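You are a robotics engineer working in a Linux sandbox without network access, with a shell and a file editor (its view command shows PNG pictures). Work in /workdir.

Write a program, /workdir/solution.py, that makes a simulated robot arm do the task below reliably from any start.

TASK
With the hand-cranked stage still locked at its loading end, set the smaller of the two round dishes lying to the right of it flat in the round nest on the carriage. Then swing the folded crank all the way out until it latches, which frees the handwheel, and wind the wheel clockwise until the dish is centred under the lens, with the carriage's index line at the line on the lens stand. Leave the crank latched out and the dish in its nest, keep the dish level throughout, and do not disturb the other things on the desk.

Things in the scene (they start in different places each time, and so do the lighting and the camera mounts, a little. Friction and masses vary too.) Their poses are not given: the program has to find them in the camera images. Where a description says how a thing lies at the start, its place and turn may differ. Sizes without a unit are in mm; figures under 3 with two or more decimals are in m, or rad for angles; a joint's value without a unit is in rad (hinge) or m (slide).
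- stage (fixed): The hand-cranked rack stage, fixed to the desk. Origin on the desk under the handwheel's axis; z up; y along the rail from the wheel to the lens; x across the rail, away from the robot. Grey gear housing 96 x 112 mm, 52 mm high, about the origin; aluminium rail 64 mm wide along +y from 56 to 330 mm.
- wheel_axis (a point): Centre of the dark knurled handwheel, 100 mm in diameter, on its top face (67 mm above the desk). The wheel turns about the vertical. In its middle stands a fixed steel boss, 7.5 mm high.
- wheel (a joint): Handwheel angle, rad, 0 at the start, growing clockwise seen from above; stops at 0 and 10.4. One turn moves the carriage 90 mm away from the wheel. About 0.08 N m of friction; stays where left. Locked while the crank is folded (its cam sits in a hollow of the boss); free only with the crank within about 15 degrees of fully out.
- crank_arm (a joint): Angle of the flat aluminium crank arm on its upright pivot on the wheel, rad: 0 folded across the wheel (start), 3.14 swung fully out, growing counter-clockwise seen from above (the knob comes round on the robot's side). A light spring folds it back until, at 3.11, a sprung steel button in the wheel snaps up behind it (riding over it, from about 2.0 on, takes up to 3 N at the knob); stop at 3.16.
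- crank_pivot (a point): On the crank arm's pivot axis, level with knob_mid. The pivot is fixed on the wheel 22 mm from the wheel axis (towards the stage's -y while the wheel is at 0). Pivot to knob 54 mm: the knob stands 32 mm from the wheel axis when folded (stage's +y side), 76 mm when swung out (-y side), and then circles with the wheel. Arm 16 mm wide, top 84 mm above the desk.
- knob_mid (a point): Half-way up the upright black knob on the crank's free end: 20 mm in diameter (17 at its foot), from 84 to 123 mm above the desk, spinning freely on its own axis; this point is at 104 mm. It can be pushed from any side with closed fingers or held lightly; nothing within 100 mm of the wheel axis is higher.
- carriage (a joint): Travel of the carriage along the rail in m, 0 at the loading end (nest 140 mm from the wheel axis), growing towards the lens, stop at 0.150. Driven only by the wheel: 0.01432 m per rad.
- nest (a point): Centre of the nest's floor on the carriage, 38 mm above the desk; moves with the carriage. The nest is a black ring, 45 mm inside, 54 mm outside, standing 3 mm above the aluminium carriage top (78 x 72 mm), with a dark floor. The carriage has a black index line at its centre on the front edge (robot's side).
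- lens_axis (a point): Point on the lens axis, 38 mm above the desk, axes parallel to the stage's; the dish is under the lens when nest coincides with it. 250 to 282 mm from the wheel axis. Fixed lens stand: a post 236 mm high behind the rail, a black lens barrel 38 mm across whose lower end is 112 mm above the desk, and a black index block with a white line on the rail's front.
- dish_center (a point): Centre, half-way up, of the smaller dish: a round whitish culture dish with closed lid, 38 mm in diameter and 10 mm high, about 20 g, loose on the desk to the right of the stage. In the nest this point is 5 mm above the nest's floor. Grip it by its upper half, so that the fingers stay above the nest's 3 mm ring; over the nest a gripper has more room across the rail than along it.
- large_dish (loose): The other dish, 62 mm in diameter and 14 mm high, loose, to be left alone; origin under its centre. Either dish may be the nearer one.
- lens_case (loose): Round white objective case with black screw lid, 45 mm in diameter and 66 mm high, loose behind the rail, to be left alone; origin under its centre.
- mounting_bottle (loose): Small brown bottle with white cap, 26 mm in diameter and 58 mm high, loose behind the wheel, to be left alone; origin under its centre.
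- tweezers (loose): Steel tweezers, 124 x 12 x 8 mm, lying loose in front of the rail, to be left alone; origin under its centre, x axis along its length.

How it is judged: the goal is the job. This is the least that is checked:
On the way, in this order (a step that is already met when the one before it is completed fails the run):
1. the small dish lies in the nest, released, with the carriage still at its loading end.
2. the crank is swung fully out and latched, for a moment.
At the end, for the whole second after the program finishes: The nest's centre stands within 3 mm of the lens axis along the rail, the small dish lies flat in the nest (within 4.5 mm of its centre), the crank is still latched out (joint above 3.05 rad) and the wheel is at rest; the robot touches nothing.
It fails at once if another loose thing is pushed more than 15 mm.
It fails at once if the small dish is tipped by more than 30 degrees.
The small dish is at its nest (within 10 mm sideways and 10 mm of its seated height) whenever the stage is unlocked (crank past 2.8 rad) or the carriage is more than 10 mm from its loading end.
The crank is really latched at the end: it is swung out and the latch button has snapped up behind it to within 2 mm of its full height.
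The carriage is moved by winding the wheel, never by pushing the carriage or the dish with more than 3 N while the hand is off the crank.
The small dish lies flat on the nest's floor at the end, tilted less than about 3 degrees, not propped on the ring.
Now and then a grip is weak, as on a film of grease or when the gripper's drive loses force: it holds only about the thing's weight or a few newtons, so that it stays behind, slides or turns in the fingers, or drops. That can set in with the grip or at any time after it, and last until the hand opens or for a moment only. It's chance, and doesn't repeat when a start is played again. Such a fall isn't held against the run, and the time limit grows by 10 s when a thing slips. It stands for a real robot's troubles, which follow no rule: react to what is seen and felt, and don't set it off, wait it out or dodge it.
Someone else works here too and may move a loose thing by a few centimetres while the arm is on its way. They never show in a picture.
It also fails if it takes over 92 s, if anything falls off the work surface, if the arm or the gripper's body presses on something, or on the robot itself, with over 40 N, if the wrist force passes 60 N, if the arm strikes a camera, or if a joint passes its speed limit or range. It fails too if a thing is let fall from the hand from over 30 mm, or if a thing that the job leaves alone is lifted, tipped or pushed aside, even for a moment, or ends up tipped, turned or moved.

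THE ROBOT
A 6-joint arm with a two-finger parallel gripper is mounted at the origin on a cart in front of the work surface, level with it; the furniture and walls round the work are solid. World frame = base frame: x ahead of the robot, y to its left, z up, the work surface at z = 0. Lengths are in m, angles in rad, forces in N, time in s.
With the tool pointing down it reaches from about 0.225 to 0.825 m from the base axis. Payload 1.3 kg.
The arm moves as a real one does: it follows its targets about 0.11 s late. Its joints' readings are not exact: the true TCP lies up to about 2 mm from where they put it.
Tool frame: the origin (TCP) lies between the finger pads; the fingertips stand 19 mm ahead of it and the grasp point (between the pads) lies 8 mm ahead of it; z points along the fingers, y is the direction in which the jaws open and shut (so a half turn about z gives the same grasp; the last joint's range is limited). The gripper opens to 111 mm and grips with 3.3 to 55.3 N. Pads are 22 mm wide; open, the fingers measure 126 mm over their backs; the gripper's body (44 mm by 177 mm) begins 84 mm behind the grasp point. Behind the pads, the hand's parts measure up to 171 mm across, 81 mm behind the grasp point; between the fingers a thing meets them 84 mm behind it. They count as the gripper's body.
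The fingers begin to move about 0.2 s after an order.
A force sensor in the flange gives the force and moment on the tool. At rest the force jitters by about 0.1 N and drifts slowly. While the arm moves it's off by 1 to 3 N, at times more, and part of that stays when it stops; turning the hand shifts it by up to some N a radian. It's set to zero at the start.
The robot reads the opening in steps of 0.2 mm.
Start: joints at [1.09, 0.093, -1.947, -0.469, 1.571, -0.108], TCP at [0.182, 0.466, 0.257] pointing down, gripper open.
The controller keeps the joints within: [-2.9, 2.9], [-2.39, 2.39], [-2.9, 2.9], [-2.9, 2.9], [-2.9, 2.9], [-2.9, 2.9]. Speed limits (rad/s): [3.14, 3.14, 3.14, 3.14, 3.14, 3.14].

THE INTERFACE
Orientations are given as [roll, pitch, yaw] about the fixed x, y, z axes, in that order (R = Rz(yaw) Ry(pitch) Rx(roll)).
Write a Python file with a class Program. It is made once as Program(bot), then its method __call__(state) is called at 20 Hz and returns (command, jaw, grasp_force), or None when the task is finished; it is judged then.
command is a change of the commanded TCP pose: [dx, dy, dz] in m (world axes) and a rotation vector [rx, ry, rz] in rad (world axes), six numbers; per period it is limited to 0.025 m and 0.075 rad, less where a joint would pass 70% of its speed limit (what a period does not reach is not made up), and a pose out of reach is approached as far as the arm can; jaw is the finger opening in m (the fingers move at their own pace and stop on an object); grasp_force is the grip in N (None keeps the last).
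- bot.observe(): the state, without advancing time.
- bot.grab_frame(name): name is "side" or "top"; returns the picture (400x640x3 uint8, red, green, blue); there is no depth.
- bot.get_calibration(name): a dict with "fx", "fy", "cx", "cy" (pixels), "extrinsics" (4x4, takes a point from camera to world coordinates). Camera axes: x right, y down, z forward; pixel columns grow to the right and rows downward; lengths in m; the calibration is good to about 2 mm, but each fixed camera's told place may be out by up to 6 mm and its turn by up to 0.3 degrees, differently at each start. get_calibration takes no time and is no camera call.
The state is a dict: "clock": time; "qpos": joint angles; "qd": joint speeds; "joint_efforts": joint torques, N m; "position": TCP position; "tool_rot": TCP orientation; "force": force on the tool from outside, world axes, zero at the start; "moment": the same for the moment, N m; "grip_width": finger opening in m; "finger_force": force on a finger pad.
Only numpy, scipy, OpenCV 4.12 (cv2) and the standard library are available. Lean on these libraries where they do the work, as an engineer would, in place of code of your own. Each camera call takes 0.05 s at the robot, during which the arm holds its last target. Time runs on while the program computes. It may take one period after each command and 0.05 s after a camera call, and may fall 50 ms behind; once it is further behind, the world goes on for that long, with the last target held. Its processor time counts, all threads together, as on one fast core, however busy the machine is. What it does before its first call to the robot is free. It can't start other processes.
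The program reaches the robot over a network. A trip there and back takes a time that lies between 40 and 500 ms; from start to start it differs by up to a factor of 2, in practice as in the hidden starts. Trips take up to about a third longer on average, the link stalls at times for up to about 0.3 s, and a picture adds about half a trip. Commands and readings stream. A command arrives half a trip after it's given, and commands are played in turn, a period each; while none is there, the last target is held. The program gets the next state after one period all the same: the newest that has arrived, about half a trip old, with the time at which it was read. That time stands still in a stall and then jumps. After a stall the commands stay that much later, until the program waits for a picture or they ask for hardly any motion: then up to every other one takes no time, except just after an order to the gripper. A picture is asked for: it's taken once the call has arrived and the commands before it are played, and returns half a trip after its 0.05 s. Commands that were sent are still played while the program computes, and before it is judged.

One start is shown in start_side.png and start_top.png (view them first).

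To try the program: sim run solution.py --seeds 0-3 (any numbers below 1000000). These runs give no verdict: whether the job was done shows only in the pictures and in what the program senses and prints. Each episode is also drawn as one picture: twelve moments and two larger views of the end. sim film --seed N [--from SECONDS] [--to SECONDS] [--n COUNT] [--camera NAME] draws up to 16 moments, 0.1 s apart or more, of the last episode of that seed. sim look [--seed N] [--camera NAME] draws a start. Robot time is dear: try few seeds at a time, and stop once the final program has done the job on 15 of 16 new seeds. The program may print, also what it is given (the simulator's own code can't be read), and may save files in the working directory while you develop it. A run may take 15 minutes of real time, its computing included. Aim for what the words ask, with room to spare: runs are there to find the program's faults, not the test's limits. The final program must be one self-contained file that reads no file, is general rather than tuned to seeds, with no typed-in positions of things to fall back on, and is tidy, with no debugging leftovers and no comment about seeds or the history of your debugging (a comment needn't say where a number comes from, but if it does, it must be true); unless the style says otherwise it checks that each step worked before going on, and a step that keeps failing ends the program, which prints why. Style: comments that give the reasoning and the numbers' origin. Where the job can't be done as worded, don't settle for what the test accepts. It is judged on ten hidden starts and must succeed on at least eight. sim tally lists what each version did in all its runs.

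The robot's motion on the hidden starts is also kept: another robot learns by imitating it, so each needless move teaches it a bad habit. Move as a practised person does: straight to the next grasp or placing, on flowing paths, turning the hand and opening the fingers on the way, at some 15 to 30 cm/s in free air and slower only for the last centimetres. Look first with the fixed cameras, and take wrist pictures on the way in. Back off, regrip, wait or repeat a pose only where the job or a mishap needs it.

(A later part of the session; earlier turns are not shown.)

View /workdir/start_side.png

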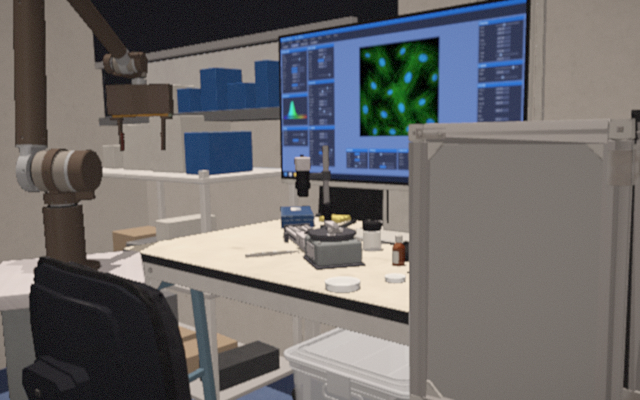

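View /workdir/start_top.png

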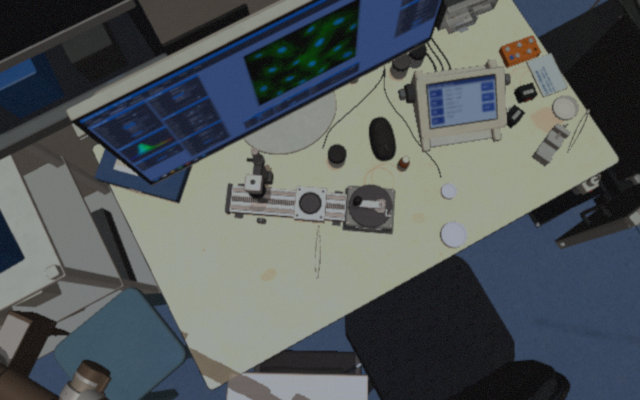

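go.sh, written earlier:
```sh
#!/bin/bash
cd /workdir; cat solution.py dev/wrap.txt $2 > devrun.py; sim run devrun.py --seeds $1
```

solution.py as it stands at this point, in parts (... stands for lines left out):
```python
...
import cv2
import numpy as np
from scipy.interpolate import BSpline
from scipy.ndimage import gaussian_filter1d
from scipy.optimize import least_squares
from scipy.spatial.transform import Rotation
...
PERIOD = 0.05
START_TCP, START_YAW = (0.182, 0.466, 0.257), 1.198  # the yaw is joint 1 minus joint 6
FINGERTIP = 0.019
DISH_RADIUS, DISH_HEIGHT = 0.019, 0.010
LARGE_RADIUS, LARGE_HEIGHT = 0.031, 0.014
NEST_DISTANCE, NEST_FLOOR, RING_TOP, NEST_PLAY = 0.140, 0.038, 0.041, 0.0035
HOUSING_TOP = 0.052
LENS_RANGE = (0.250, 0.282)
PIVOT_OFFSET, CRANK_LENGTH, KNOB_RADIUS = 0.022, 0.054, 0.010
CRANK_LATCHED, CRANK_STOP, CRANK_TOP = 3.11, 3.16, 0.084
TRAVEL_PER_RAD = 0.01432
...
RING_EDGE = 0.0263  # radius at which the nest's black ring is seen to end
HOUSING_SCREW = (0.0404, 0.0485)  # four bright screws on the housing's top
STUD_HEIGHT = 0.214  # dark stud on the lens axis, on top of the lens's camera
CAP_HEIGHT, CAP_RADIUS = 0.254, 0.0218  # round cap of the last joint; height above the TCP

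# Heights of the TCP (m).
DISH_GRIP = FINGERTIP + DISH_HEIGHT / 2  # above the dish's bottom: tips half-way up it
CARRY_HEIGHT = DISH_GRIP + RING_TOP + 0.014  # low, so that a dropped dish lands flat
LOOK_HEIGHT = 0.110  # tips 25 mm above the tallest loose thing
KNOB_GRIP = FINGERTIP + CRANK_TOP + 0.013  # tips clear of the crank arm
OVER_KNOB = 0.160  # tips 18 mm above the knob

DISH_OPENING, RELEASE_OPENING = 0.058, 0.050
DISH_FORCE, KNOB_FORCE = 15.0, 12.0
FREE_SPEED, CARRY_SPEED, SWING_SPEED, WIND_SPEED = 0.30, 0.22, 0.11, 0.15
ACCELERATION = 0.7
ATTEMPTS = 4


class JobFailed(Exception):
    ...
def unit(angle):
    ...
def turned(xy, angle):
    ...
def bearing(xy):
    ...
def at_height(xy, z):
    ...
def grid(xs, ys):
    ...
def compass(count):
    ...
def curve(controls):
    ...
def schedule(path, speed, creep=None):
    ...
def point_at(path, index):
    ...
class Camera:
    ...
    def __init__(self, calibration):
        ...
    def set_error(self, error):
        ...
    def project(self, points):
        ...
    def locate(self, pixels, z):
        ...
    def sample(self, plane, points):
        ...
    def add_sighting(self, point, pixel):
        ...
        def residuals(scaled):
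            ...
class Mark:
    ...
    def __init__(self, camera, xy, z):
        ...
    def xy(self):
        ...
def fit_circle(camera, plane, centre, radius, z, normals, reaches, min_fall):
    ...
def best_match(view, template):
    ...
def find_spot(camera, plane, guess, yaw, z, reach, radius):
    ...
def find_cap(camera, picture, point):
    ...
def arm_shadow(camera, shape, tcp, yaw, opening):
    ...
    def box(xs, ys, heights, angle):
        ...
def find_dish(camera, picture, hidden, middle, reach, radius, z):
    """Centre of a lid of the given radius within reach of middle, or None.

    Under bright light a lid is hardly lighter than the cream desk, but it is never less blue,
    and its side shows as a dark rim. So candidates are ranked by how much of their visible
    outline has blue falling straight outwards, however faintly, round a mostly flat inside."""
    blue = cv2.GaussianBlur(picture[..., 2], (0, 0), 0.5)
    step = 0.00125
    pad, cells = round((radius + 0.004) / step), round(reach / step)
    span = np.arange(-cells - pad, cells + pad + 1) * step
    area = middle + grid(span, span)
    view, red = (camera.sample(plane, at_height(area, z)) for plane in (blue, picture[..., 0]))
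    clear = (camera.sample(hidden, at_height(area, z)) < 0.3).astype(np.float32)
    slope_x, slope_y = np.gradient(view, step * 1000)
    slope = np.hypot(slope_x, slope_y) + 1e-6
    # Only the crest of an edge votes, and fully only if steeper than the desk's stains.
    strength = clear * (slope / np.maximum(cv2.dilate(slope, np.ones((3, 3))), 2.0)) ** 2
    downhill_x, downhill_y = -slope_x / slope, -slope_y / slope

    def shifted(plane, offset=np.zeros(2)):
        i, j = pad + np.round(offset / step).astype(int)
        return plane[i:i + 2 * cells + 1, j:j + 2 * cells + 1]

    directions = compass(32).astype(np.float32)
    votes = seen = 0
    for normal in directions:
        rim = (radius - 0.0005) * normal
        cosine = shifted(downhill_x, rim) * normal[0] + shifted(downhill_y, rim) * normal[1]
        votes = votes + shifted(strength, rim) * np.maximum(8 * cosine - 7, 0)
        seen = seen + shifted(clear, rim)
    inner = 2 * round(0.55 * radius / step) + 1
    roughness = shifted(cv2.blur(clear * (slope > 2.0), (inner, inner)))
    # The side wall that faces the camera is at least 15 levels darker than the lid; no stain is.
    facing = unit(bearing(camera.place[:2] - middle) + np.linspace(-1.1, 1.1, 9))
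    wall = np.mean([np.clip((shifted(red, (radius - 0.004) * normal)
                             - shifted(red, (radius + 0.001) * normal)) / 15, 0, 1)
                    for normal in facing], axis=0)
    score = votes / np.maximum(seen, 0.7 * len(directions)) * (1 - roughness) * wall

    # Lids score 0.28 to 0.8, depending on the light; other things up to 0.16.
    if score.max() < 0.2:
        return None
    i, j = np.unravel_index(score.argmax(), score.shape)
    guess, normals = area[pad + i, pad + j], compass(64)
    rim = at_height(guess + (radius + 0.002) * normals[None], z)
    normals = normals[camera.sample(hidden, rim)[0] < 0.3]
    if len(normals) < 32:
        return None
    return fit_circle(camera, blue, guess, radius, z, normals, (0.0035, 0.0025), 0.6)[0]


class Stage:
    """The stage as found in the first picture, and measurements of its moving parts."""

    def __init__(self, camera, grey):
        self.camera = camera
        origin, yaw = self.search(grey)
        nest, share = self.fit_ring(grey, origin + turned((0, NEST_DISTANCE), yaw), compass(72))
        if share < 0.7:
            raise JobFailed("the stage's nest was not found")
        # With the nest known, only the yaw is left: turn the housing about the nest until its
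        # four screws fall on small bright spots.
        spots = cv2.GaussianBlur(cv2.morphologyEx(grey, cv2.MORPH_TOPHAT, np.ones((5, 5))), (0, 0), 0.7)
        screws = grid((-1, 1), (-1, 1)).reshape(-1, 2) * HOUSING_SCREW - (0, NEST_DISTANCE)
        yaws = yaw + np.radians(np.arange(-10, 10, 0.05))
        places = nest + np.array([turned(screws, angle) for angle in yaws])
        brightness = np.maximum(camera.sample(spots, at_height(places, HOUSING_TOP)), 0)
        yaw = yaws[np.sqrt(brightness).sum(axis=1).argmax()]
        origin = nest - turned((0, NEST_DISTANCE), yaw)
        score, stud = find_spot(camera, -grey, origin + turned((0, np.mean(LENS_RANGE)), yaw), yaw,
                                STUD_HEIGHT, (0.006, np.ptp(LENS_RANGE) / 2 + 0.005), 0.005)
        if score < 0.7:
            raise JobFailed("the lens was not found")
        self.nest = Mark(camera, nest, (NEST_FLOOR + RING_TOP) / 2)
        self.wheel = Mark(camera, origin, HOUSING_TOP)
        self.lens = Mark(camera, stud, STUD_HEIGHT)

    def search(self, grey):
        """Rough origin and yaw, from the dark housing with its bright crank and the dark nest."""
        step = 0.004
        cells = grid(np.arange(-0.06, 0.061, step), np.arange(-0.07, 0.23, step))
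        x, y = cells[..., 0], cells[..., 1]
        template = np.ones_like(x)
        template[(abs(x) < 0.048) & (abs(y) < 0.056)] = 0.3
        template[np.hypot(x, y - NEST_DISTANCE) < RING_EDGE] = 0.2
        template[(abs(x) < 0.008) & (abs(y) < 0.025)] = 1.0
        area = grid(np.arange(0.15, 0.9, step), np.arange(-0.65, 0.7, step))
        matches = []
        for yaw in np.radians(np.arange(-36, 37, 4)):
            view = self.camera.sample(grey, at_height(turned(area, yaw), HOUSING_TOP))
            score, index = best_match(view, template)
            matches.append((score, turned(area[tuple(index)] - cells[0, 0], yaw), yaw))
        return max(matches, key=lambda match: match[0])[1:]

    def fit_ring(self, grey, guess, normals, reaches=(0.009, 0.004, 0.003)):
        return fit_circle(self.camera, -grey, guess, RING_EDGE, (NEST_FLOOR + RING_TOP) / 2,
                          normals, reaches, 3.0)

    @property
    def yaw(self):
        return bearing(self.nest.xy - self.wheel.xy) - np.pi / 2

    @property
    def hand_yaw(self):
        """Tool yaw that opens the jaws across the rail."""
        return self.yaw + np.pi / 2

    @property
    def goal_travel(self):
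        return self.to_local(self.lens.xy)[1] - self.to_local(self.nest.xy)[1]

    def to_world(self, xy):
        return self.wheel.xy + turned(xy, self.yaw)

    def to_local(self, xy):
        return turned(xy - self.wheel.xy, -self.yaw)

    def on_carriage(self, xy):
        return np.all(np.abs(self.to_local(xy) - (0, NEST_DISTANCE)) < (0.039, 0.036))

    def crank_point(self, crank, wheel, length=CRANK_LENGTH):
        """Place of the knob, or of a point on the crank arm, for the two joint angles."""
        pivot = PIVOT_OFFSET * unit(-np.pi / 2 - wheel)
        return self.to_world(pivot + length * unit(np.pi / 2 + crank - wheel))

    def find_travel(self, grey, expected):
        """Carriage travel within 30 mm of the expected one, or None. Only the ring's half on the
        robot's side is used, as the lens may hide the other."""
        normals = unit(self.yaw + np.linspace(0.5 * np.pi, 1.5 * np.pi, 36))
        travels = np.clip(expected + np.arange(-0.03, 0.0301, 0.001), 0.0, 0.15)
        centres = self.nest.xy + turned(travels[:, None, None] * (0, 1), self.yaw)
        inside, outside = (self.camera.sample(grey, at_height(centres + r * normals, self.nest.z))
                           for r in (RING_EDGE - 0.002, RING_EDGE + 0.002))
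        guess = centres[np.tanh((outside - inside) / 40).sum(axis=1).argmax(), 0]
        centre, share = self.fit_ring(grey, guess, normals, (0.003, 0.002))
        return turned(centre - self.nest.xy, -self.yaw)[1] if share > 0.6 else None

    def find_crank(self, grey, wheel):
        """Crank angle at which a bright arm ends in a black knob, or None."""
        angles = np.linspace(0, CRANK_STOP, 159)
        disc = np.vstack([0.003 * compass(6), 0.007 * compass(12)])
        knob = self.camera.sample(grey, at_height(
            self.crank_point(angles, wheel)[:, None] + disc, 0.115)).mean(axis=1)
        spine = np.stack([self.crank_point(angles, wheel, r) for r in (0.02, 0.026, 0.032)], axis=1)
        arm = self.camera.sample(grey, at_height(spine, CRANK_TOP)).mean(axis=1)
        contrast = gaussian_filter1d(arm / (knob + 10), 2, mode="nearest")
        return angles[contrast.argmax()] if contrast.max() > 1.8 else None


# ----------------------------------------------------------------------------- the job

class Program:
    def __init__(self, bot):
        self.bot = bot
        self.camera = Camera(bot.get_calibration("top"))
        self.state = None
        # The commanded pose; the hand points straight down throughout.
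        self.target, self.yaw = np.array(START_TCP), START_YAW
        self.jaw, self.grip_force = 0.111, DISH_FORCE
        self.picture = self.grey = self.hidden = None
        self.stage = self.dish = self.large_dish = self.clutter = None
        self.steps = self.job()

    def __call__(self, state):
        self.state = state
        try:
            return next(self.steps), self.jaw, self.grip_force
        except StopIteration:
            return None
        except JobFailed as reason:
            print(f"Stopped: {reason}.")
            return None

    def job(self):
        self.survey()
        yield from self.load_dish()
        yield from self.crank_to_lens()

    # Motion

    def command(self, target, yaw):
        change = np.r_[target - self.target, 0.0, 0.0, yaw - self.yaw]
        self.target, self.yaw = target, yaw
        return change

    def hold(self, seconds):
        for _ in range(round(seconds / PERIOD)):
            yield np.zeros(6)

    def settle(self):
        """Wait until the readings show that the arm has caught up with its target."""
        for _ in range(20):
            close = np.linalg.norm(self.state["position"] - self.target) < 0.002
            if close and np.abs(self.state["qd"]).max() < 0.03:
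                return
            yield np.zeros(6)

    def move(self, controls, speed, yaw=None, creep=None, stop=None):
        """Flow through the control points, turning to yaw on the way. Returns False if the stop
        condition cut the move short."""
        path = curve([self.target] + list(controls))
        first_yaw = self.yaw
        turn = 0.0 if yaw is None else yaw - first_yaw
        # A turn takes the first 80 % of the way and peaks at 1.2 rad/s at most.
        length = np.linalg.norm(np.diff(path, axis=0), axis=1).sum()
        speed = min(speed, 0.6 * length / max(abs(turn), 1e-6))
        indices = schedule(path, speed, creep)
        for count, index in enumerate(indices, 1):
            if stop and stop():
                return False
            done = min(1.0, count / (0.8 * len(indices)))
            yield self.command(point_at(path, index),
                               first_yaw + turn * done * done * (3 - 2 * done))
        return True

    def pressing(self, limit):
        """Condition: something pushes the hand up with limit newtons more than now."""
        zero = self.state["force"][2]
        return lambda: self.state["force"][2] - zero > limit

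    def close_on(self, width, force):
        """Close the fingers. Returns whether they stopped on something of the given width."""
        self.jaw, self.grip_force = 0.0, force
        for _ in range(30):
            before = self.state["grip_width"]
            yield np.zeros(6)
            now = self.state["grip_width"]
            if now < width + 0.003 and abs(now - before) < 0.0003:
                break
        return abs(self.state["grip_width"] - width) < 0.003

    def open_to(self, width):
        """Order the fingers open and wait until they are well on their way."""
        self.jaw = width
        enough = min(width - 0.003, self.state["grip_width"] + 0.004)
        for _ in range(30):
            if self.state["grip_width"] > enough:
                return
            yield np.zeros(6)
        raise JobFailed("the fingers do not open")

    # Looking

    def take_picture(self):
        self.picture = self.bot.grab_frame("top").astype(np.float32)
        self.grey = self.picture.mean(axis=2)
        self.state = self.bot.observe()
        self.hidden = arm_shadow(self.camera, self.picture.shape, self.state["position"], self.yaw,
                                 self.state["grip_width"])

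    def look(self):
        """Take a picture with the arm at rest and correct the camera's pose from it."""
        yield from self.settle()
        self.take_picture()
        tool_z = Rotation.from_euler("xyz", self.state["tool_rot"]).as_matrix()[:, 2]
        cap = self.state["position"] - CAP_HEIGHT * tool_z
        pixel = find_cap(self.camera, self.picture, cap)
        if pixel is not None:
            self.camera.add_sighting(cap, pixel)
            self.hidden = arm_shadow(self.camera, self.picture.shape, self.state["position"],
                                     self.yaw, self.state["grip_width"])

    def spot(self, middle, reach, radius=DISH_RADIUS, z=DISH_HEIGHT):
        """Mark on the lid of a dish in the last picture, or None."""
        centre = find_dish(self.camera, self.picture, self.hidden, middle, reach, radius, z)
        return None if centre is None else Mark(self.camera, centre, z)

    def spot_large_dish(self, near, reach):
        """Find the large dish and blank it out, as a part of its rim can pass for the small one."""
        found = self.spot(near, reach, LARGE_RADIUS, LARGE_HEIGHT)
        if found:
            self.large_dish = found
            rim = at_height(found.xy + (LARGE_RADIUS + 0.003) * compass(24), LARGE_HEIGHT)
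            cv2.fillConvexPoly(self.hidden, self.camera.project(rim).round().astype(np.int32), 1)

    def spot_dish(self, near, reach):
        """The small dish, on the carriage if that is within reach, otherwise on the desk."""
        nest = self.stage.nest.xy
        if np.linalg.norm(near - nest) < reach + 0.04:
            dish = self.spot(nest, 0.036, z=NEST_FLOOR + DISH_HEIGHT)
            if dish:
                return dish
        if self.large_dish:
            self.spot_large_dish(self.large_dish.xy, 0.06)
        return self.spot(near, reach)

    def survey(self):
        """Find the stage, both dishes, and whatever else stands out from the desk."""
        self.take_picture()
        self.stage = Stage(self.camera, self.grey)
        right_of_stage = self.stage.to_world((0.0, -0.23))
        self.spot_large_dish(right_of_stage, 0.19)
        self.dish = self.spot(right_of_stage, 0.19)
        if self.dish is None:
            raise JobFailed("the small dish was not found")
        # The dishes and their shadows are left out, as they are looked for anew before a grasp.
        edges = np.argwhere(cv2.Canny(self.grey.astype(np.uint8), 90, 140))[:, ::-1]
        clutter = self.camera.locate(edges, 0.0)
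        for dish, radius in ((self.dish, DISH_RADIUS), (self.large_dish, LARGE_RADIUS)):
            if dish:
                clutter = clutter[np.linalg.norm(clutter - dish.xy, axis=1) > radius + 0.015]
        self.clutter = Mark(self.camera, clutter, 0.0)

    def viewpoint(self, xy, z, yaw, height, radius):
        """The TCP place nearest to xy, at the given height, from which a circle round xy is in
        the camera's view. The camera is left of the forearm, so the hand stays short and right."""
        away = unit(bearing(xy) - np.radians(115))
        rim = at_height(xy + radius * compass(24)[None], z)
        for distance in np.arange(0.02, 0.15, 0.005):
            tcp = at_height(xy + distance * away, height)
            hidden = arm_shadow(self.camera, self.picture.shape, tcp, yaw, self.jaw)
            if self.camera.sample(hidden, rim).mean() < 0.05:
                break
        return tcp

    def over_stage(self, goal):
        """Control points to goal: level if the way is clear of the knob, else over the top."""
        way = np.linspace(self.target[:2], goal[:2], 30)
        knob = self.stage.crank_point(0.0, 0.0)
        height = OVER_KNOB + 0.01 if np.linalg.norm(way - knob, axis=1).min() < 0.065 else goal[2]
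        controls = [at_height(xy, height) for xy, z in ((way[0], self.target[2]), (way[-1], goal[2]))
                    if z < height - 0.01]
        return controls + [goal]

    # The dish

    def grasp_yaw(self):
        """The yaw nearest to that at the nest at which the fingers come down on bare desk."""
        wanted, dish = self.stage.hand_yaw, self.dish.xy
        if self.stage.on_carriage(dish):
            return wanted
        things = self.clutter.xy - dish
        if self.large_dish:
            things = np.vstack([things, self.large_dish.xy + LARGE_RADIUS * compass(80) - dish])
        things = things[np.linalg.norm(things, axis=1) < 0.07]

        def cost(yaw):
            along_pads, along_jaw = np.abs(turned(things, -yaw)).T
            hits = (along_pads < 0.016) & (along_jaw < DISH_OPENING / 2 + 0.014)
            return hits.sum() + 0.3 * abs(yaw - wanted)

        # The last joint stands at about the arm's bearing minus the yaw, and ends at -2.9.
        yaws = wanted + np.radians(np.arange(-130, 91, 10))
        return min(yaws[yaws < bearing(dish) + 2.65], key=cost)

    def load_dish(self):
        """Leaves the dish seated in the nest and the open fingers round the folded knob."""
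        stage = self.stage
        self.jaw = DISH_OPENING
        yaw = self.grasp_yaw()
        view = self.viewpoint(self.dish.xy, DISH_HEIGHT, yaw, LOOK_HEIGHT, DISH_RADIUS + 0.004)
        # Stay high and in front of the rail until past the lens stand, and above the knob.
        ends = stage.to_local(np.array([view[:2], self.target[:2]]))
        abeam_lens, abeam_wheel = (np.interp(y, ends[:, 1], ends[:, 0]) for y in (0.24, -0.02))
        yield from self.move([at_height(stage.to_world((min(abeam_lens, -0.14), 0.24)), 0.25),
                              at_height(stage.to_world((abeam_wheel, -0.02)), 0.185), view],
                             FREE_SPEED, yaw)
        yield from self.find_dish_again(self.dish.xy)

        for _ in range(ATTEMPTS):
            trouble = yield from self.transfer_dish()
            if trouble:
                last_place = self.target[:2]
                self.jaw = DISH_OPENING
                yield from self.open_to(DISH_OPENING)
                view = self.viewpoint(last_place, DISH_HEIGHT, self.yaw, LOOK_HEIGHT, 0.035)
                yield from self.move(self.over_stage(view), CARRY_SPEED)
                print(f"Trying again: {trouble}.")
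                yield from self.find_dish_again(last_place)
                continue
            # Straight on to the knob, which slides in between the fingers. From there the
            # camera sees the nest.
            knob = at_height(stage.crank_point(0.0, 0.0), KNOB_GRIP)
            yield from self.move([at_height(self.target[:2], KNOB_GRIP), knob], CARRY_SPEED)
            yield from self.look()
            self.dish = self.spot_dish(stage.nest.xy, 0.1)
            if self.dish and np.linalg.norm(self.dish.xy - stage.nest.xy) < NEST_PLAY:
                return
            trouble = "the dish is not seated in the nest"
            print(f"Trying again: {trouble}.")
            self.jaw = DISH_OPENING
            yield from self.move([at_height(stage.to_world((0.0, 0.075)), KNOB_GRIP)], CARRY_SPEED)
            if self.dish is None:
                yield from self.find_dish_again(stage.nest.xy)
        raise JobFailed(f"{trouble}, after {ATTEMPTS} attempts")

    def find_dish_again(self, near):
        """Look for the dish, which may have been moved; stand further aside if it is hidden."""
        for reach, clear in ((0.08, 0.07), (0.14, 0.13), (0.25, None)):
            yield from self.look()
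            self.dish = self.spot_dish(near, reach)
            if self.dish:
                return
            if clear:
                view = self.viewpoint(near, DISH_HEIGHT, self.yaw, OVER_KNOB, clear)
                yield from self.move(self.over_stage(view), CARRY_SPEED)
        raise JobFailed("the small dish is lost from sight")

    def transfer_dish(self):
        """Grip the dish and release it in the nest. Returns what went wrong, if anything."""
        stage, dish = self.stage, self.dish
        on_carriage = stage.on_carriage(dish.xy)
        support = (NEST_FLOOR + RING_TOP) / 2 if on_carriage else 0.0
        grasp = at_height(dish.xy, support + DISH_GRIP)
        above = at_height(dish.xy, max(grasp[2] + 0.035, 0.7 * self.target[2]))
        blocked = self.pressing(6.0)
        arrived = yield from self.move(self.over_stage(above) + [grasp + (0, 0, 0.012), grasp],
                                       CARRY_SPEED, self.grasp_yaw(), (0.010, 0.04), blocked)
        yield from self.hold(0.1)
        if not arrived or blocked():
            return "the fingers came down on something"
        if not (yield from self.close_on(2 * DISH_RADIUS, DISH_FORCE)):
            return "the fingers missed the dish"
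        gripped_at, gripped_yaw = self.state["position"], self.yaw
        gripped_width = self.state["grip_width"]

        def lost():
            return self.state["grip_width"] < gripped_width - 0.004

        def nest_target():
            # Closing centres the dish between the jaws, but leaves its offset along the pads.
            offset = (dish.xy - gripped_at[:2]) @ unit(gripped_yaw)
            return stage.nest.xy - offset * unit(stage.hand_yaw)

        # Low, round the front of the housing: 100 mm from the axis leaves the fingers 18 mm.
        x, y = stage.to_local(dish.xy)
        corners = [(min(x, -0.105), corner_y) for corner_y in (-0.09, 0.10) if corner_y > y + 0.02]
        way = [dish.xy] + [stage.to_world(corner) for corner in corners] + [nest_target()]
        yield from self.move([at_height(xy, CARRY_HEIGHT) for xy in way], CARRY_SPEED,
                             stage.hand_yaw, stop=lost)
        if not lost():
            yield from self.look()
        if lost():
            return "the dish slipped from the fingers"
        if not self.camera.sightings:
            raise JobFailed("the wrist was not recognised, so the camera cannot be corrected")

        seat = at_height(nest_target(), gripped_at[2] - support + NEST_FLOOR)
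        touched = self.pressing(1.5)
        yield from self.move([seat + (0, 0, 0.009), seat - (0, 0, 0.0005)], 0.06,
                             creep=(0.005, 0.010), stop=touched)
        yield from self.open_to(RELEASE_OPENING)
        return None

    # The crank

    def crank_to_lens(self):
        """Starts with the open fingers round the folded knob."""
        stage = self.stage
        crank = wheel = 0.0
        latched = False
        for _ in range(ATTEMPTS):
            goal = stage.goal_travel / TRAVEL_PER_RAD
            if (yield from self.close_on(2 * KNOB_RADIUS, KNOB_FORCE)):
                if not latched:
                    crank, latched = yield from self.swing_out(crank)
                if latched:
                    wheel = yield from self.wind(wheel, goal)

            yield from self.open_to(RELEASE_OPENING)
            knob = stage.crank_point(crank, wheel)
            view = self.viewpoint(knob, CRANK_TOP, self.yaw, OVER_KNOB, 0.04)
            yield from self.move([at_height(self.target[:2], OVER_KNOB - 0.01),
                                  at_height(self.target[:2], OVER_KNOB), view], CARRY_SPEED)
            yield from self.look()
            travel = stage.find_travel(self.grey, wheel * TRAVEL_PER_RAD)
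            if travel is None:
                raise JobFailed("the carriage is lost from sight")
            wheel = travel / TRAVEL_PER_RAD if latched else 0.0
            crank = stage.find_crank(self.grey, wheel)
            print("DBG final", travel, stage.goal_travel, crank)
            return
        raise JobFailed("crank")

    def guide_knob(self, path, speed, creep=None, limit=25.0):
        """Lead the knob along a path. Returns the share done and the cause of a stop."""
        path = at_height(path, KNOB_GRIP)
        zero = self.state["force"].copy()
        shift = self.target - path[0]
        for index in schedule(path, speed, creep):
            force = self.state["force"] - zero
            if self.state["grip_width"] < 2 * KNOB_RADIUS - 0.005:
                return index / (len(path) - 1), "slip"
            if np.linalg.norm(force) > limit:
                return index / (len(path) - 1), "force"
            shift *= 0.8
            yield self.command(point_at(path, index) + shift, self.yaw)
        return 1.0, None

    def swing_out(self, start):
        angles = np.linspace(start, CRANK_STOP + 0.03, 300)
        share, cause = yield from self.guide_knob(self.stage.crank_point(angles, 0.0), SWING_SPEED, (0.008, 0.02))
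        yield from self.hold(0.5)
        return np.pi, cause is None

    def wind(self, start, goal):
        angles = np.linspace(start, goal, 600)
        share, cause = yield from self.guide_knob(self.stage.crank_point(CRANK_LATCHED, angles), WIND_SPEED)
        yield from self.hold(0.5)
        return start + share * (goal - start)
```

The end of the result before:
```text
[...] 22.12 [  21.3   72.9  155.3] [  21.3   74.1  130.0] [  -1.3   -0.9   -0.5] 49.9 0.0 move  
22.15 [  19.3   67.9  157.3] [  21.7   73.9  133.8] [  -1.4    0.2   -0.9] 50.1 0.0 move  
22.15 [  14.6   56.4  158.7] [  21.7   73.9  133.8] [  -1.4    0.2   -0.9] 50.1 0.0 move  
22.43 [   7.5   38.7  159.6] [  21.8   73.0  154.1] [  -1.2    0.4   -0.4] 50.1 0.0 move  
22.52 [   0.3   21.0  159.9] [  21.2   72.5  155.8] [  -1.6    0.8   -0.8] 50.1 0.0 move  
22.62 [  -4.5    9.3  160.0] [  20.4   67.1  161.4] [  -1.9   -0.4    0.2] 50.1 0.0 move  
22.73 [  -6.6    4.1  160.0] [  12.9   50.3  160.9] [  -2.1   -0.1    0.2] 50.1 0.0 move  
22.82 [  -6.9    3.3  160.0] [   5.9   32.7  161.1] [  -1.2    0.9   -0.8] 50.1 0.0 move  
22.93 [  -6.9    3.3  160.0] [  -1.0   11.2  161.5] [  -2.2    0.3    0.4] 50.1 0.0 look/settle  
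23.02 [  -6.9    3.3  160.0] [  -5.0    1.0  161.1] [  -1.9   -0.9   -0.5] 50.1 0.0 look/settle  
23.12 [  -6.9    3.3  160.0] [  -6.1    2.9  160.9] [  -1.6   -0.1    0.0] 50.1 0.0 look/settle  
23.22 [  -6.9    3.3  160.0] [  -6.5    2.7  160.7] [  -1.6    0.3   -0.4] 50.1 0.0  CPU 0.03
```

```bash
cd /workdir; cat > dev/t6.py <<'E'
import sys,pickle,glob
sys.path.insert(0,'/workdir')
from solution import *
ims=[]
for f in sorted(glob.glob('/workdir/dev/g*.pkl')):
    d=pickle.load(open(f,'rb'));cam=Camera(d['top_cal']);g=d['top'][0].astype(np.float32).mean(2);s=Stage(cam,g)
    L=.14+s.goal_travel
    ys=np.arange(.025,-.025,-.0002)
    v=cam.sample(g,at_height(s.to_world(grid(np.arange(-.03,-.07,-.0002),L+ys)),.036))
    row=v[85:110].mean(0);mid=abs(ys)<.005
    wl=ys[mid][row[mid].argmax()]
    v=cv2.cvtColor(np.clip(v,0,255).astype(np.uint8),8);v[:60,125]=(0,0,255);v[150:,125]=(0,0,255);ims.append(v);print('white line - lens mm %.1f'%(wl*1e3))
cv2.imwrite('/workdir/dev/a.png',np.vstack([np.hstack(ims[:6]),np.hstack(ims[6:])]))
log,pics,cal,I=pickle.load(open('/workdir/dev/r_26253760.pkl','rb'))
for st,tg,w,dt,j in log:
    if 20.8<st['clock']<22.1: print('%.2f'%st['clock'],((st['position']-tg)*1e3).round(1),st['joint_efforts'].round(2),st['tool_rot'].round(3),st['force'].round(1))
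E
python3 dev/t6.py
```

View /workdir/dev/a.png

```text
white line - lens mm -1.0
white line - lens mm -2.2
white line - lens mm -0.6
white line - lens mm -2.0
white line - lens mm 4.8
white line - lens mm -0.8
white line - lens mm -1.2
white line - lens mm -1.8
white line - lens mm -2.4
white line - lens mm -1.2
white line - lens mm -0.6
white line - lens mm -2.8
20.82 [-10.3   4.    0.6] [ 0.17 -9.94 11.76 -1.78  0.33 -0.04] [-3.141e+00  2.000e-03  1.372e+00] [-3.1 -1.4 -3.9]
20.88 [-6.4  2.6  0.6] [-0.6  -9.94 11.89 -1.82  0.42 -0.12] [-3.141  0.004  1.373] [-2.8 -2.1 -3.9]
20.93 [-3.8  1.5  0.6] [-0.35 -9.96 11.96 -1.82  0.57 -0.12] [-3.141  0.005  1.373] [-4.  -2.4 -4.4]
20.98 [-2.2  0.8  0.6] [-0.19 -9.81 12.14 -1.83  0.72 -0.12] [-3.141  0.005  1.373] [-3.5 -2.5 -3.6]
21.02 [-1.4  0.4  0.6] [-0.27 -9.72 12.23 -1.84  0.82 -0.13] [-3.141  0.005  1.373] [-4.1 -2.1 -3.2]
21.07 [-1.   0.2  0.5] [-0.23 -9.59 12.3  -1.85  0.85 -0.13] [-3.141  0.005  1.373] [-3.9 -2.4 -3.3]
21.12 [-0.7  0.1  0.6] [-0.2  -9.59 12.32 -1.85  0.86 -0.13] [-3.141  0.004  1.373] [-4.2 -2.3 -3. ]
21.18 [-0.5 -0.1  0.6] [-0.21 -9.53 12.35 -1.86  0.87 -0.13] [-3.141e+00  3.000e-03  1.373e+00] [-4.4 -2.2 -2.7]
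21.23 [-0.4 -0.2  0.6] [-0.22 -9.57 12.33 -1.82  0.86 -0.13] [-3.141e+00  3.000e-03  1.372e+00] [-3.9 -2.4 -2.7]
21.28 [-0.2 -0.2  0.5] [-0.24 -9.53 12.35 -1.81  0.86 -0.11] [-3.141e+00  2.000e-03  1.372e+00] [-4.1 -2.  -2.8]
21.32 [-0.1 -0.3  0.6] [-0.24 -9.51 12.32 -1.8   0.86 -0.13] [3.142e+00 2.000e-03 1.372e+00] [-4.1 -2.3 -2.9]
21.38 [-0.1 -0.3  0.6] [-0.26 -9.51 12.29 -1.79  0.86 -0.12] [3.141e+00 1.000e-03 1.372e+00] [-4.6 -2.2 -2.3]
21.43 [ 0.  -0.4  0.6] [-0.26 -9.48 12.29 -1.78  0.86 -0.13] [3.141e+00 1.000e-03 1.372e+00] [-4.  -2.  -2.8]
21.48 [ 0.  -0.4  0.6] [-0.27 -9.49 12.28 -1.76  0.85 -0.12] [3.141e+00 1.000e-03 1.372e+00] [-4.4 -2.  -2.6]
21.52 [ 0.1 -0.4  0.6] [-0.28 -9.5  12.28 -1.75  0.84 -0.12] [3.141e+00 1.000e-03 1.372e+00] [-4.1 -2.1 -2.7]
21.57 [ 0.1 -0.4  0.6] [-0.27 -9.49 12.26 -1.74  0.85 -0.11] [3.141 0.    1.372] [-4.3 -2.  -2.6]
21.62 [ 0.2 -0.2  0.6] [-0.24 -9.5  12.27 -1.71  0.78 -0.13] [ 3.141e+00 -1.000e-03  1.372e+00] [-4.4 -3.6 -2.4]
21.68 [2.6 3.8 2. ] [-0.3  -9.4  10.1  -1.6   0.11 -0.13] [ 3.136 -0.017  1.374] [-1.5  0.4 -0.3]
21.73 [4.4 6.2 2.4] [-0.31 -9.15  9.06 -1.36  0.11 -0.16] [ 3.132 -0.019  1.377] [-1.   0.2  0.9]
21.77 [ 4.3  8.2 -0.8] [-0.31 -8.96  9.89 -1.14  0.12 -0.15] [ 3.133 -0.019  1.381] [-1.4  0.7 -0.6]
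21.82 [ 4.6 10.2 -5.1] [-0.31 -9.24  9.95 -1.2   0.04 -0.15] [ 3.134 -0.025  1.382] [-0.6  1.2 -0.5]
21.88 [  4.3   7.8 -11. ] [ -1.36 -11.15   9.75  -1.04  -0.11  -0.16] [ 3.133 -0.017  1.381] [-1.3 -0.3  0.3]
21.93 [  2.8   4.9 -19. ] [-1.580e+00 -1.656e+01  1.019e+01 -1.140e+00  1.000e-02 -1.600e-01] [ 3.138 -0.006  1.38 ] [-1.5 -0.2  0.4]
21.98 [  1.8   5.  -26.6] [ -1.57 -23.23  10.53  -1.24  -0.14  -0.15] [-3.139 -0.011  1.377] [-1.7  0.5 -0.4]
22.02 [  0.2   4.1 -31.2] [ -1.57 -24.97  11.55  -1.44  -0.11  -0.11] [-3.133 -0.01   1.376] [-1.7  0.6 -1.6]
22.07 [ -0.4   3.  -31.3] [ -1.56 -24.32  11.49  -1.39  -0.1   -0.12] [-3.131 -0.007  1.375] [-1.2  0.2 -0.8]
```

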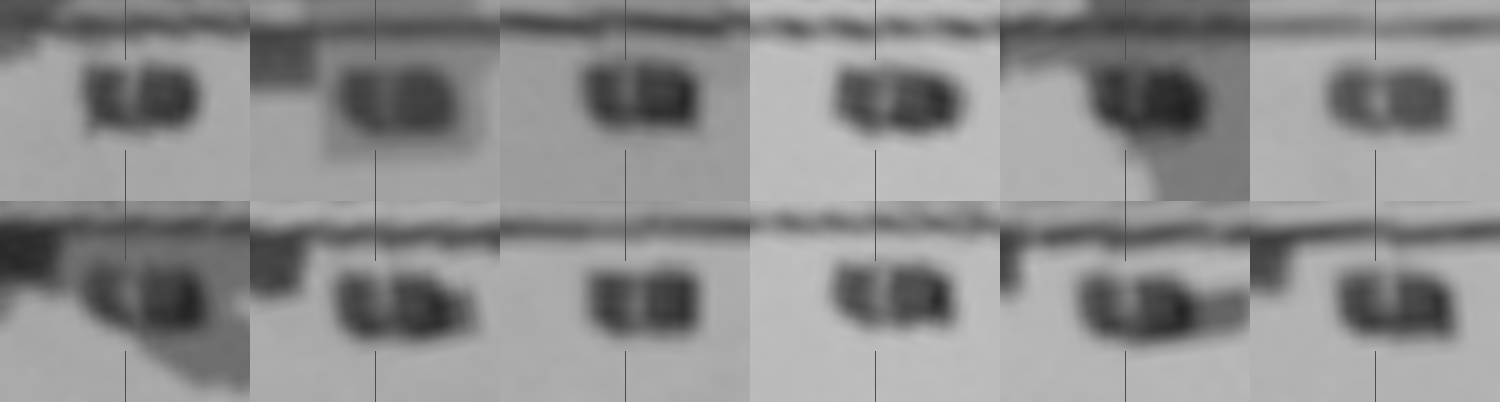

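```bash
cd /workdir; cat > dev/t7.py <<'E'
import sys,pickle,glob
sys.path.insert(0,'/workdir')
from solution import *
ims=[]
for f in sorted(glob.glob('/workdir/dev/g*.pkl'))[3:9]:
    d=pickle.load(open(f,'rb'));cam=Camera(d['top_cal']);g=d['top'][0].astype(np.float32).mean(2);s=Stage(cam,g)
    L=.14+s.goal_travel;sc=Camera(d['side_cal']);sg=np.mean(d['side'],0).astype(np.uint8)
    G=grid(np.arange(.24,-.02,-.00025),np.arange(-.075,0.0,.00025))
    v=sc.sample(sg,at_height(s.to_world(np.stack([G[...,1],0*G[...,1]+L-.008],-1)),G[...,0]))
    for z in range(0,240,10):
        r=int((.24-z/1e3)/.00025);cv2.line(v,(0,r),(300,r),(0,255,0));cv2.putText(v,str(z),(0,r),0,.4,(255,0,0))
    ims.append(v)
cv2.imwrite('/workdir/dev/a.png',np.hstack(ims)[...,::-1])
E
python3 dev/t7.py
python3 - <<'E'
s=open('solution.py').read()
a=s.index('    # The crank\n')
s=s[:a]+'''    # The crank

    def crank_to_lens(self):
        """Starts with the open fingers round the folded knob, ends with the hand clear of it."""
        stage = self.stage
        crank = wheel = 0.0
        latched = False
        for _ in range(ATTEMPTS):
            if (yield from self.close_on(2 * KNOB_RADIUS, KNOB_FORCE)):
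                if not latched:
                    latched = yield from self.swing_out(crank, wheel)
                if latched:
                    wheel = yield from self.wind(wheel, stage.goal_travel / TRAVEL_PER_RAD)

            # Let go and check. An unlatched crank may have sprung back to anywhere on its arc.
            yield from self.open_to(RELEASE_OPENING)
            knob, radius = ((self.target[:2], 0.03) if latched
                            else (stage.crank_point(0.0, wheel, 0.0), CRANK_LENGTH + KNOB_RADIUS))
            view = self.viewpoint(knob, CRANK_TOP, self.yaw, OVER_KNOB, radius)
            yield from self.move([at_height(self.target[:2], OVER_KNOB - 0.005),
                                  at_height(self.target[:2], OVER_KNOB), view], CARRY_SPEED)
            yield from self.look()
            travel = stage.find_travel(self.grey, wheel * TRAVEL_PER_RAD)
            if travel is None:
                raise JobFailed("the carriage is lost from sight")
            wheel = travel / TRAVEL_PER_RAD if latched or travel > 0.002 else 0.0
            crank = stage.find_crank(self.grey, wheel)
            if crank is None:
                raise JobFailed("the crank is lost from sight")
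            latched = latched and crank > CRANK_LATCHED - 0.2
            # Half of the 3 mm allowed; the rest is left for the error of the measurement.
            if latched and abs(travel - stage.goal_travel) < 0.0015:
                print(f"Done: the nest is {1000 * (travel - stage.goal_travel):+.1f} mm from the lens.")
                return

            trouble = "the carriage is not at the lens" if latched else "the crank is not latched"
            print(f"Trying again: {trouble}.")
            knob = stage.crank_point(CRANK_LATCHED if latched else crank, wheel)
            if not (yield from self.move([at_height(knob, z) for z in
                                          (OVER_KNOB, OVER_KNOB - 0.005, KNOB_GRIP)],
                                         0.12, stop=self.pressing(6.0))):
                raise JobFailed("the fingers came down on the knob")
            yield from self.settle()
        raise JobFailed(f"{trouble}, after {ATTEMPTS} attempts")

    def lead_knob(self, path, speed, creep=None):
        """Lead the held knob along its circle; the knob spins, so the hand need not turn.
        Stops, returning False, if the knob slips out or the mechanism jams."""
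        path = at_height(path, KNOB_GRIP)
        zero = self.state["force"]
        gap = self.target - path[0]
        for index in schedule(path, speed, creep):
            slipped = self.state["grip_width"] < 2 * KNOB_RADIUS - 0.005
            if slipped or np.linalg.norm(self.state["force"] - zero) > 30.0:
                return False
            gap *= 0.8
            yield self.command(point_at(path, index) + gap, self.yaw)
        return True

    def swing_out(self, start, wheel):
        """Swing the crank until its stop, just past the latch, is felt. Returns whether it was."""
        angles = np.linspace(min(start, CRANK_STOP - 0.05), CRANK_STOP, 300)
        if not (yield from self.lead_knob(self.stage.crank_point(angles, wheel), SWING_SPEED,
                                          (0.006, 0.025))):
            return False
        # The hand lags some 4 mm behind, so it is still riding over the latch's button. The stop
        # adds about 5 N per mm to that; creep on at 6 mm/s until it has added 4 N.
        onward = at_height(unit(self.stage.yaw - wheel), 0.0)
        riding = self.state["force"]
        for _ in range(25):
            if (riding - self.state["force"]) @ onward > 4.0:
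                return self.state["grip_width"] > 2 * KNOB_RADIUS - 0.005
            yield self.command(self.target + 0.0003 * onward, self.yaw)
        return False

    def wind(self, start, goal):
        """Turn the wheel between two angles. Returns the angle that the hand reached."""
        angles = np.linspace(start, goal, 600)
        path = self.stage.crank_point(CRANK_LATCHED, angles)
        # Clockwise, the crank leans on its latch. The last millimetres are slow, so that the
        # hand has caught up by the time the fingers open.
        steps = self.lead_knob(path, WIND_SPEED, (0.003, 0.03))
        reached = start
        for step in steps:
            yield step
            seen = -np.pi / 2 - bearing(self.stage.to_local(self.state["position"][:2]))
            reached += (seen - reached + np.pi) % (2 * np.pi) - np.pi
        yield from self.hold(0.15)
        return reached
'''
s=s.replace("CARRY_HEIGHT = DISH_GRIP + RING_TOP + 0.014  # low, so that a dropped dish lands flat","CARRY_HEIGHT = DISH_GRIP + RING_TOP + 0.018  # low, so that a dropped dish lands flat\nOVER_NEST = DISH_GRIP + RING_TOP + 0.006")
s=s.replace("DISH_OPENING, RELEASE_OPENING = 0.058, 0.050\n","OPENING = 0.058  # 10 mm of room on either side of the dish\n").replace("DISH_OPENING","OPENING").replace("RELEASE_OPENING","OPENING")
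s=s.replace('''        yield from self.move([at_height(xy, CARRY_HEIGHT) for xy in way], CARRY_SPEED,
                             stage.hand_yaw, stop=lost)''','''        # The carry ends on its way down: the arm swerves by some mm when a joint reverses, and
        # this way that is over before the dish enters the nest.
        controls = [at_height(xy, CARRY_HEIGHT) for xy in way] + [at_height(way[-1], OVER_NEST)]
        yield from self.move(controls, CARRY_SPEED, stage.hand_yaw, stop=lost)''')
s=s.replace('''        yield from self.move([seat + (0, 0, 0.009), seat - (0, 0, 0.0005)], 0.06,
                             creep=(0.005, 0.010), stop=touched)''','''        yield from self.move([seat + (0, 0, 0.007), seat - (0, 0, 0.0005)], 0.02,
                             creep=(0.005, 0.010), stop=touched)''')
s=s.replace('''            return stage.nest.xy - offset * unit(stage.hand_yaw)''','''            return stage.nest.xy - turned((self.miss, offset), stage.yaw)''')
s=s.replace('''        self.steps = self.job()''','''        self.miss = 0.0  # how far across the rail earlier placings missed the nest's centre
        self.steps = self.job()''')
s=s.replace('''            if self.dish and np.linalg.norm(self.dish.xy - stage.nest.xy) < NEST_PLAY:
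                return
''','''            if self.dish:
                # A dish propped on the ring would be more than the play away from the centre.
                offset = turned(self.dish.xy - stage.nest.xy, -stage.yaw)
                if np.linalg.norm(offset) < NEST_PLAY - 0.0005:
                    return
                if np.linalg.norm(offset) < 0.008:
                    self.miss += offset[0]
''')
s=s.replace("                self.jaw = OPENING\n                yield from self.open_to","                yield from self.open_to").replace("""            self.jaw = OPENING
            yield from self.move([at_height(stage.to_world((0.0, 0.075))""","""            yield from self.move([at_height(stage.to_world((0.0, 0.075))""")
open('solution.py','w').write(s)
E
dev/go.sh 1-4
```

View /workdir/dev/a.png

```text
seed 1: ran (22.77 s, 0.21 s of it while the program computed)
  peaks (forces smoothed over 0.04 s; joint_speed as a share of its limit): {'wrist_N': 15.34, 'joint_speed': 0.37}
  printed:
      t=4.0 dish [ 0.431 -0.272] moved mm [-0.4  0.5] cam corr [ 4.3 -7.2]
      t=11.6 dish-nest (stage xy, mm) [ 1.1 -0.1] sightings 3 / 3
    Done: the nest is -0.2 mm from the lens.
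      log 26233715
seed 2: ran (23.77 s, 0.22 s of it while the program computed)
  peaks (forces smoothed over 0.04 s; joint_speed as a share of its limit): {'wrist_N': 11.06, 'joint_speed': 0.31}
  printed:
      t=4.4 dish [ 0.551 -0.317] moved mm [-0.   0.2] cam corr [-4.7  0.6]
      t=12.3 dish-nest (stage xy, mm) [1.3 0.1] sightings 3 / 3
    Done: the nest is -0.1 mm from the lens.
      log 24864003
seed 3: ran (23.97 s, 0.22 s of it while the program computed)
  peaks (forces smoothed over 0.04 s; joint_speed as a share of its limit): {'wrist_N': 27.5, 'joint_speed': 0.36}
  printed:
      t=4.7 dish [ 0.575 -0.319] moved mm [-0.3 -0.3] cam corr [-1.3  5.8]
      t=12.3 dish-nest (stage xy, mm) [0.8 1.1] sightings 3 / 3
    Done: the nest is -0.7 mm from the lens.
      log 26383953
seed 4: ran (22.82 s, 0.26 s of it while the program computed)
  peaks (forces smoothed over 0.04 s; joint_speed as a share of its limit): {'wrist_N': 14.41, 'joint_speed': 0.39}
  printed:
      t=4.0 dish [ 0.539 -0.202] moved mm [1.1 0.7] cam corr [ 7.6 -1.9]
      t=11.7 dish-nest (stage xy, mm) [1.4 1.2] sightings 3 / 3
    Done: the nest is +0.2 mm from the lens.
      log 26453681
seed 1 drawn, picture: /workdir/pics/film_18_1.png
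seed 2 drawn, picture: /workdir/pics/film_18_2.png
seed 3 drawn, picture: /workdir/pics/film_18_3.png
seed 4 drawn, picture: /workdir/pics/film_18_4.png
4 run
```

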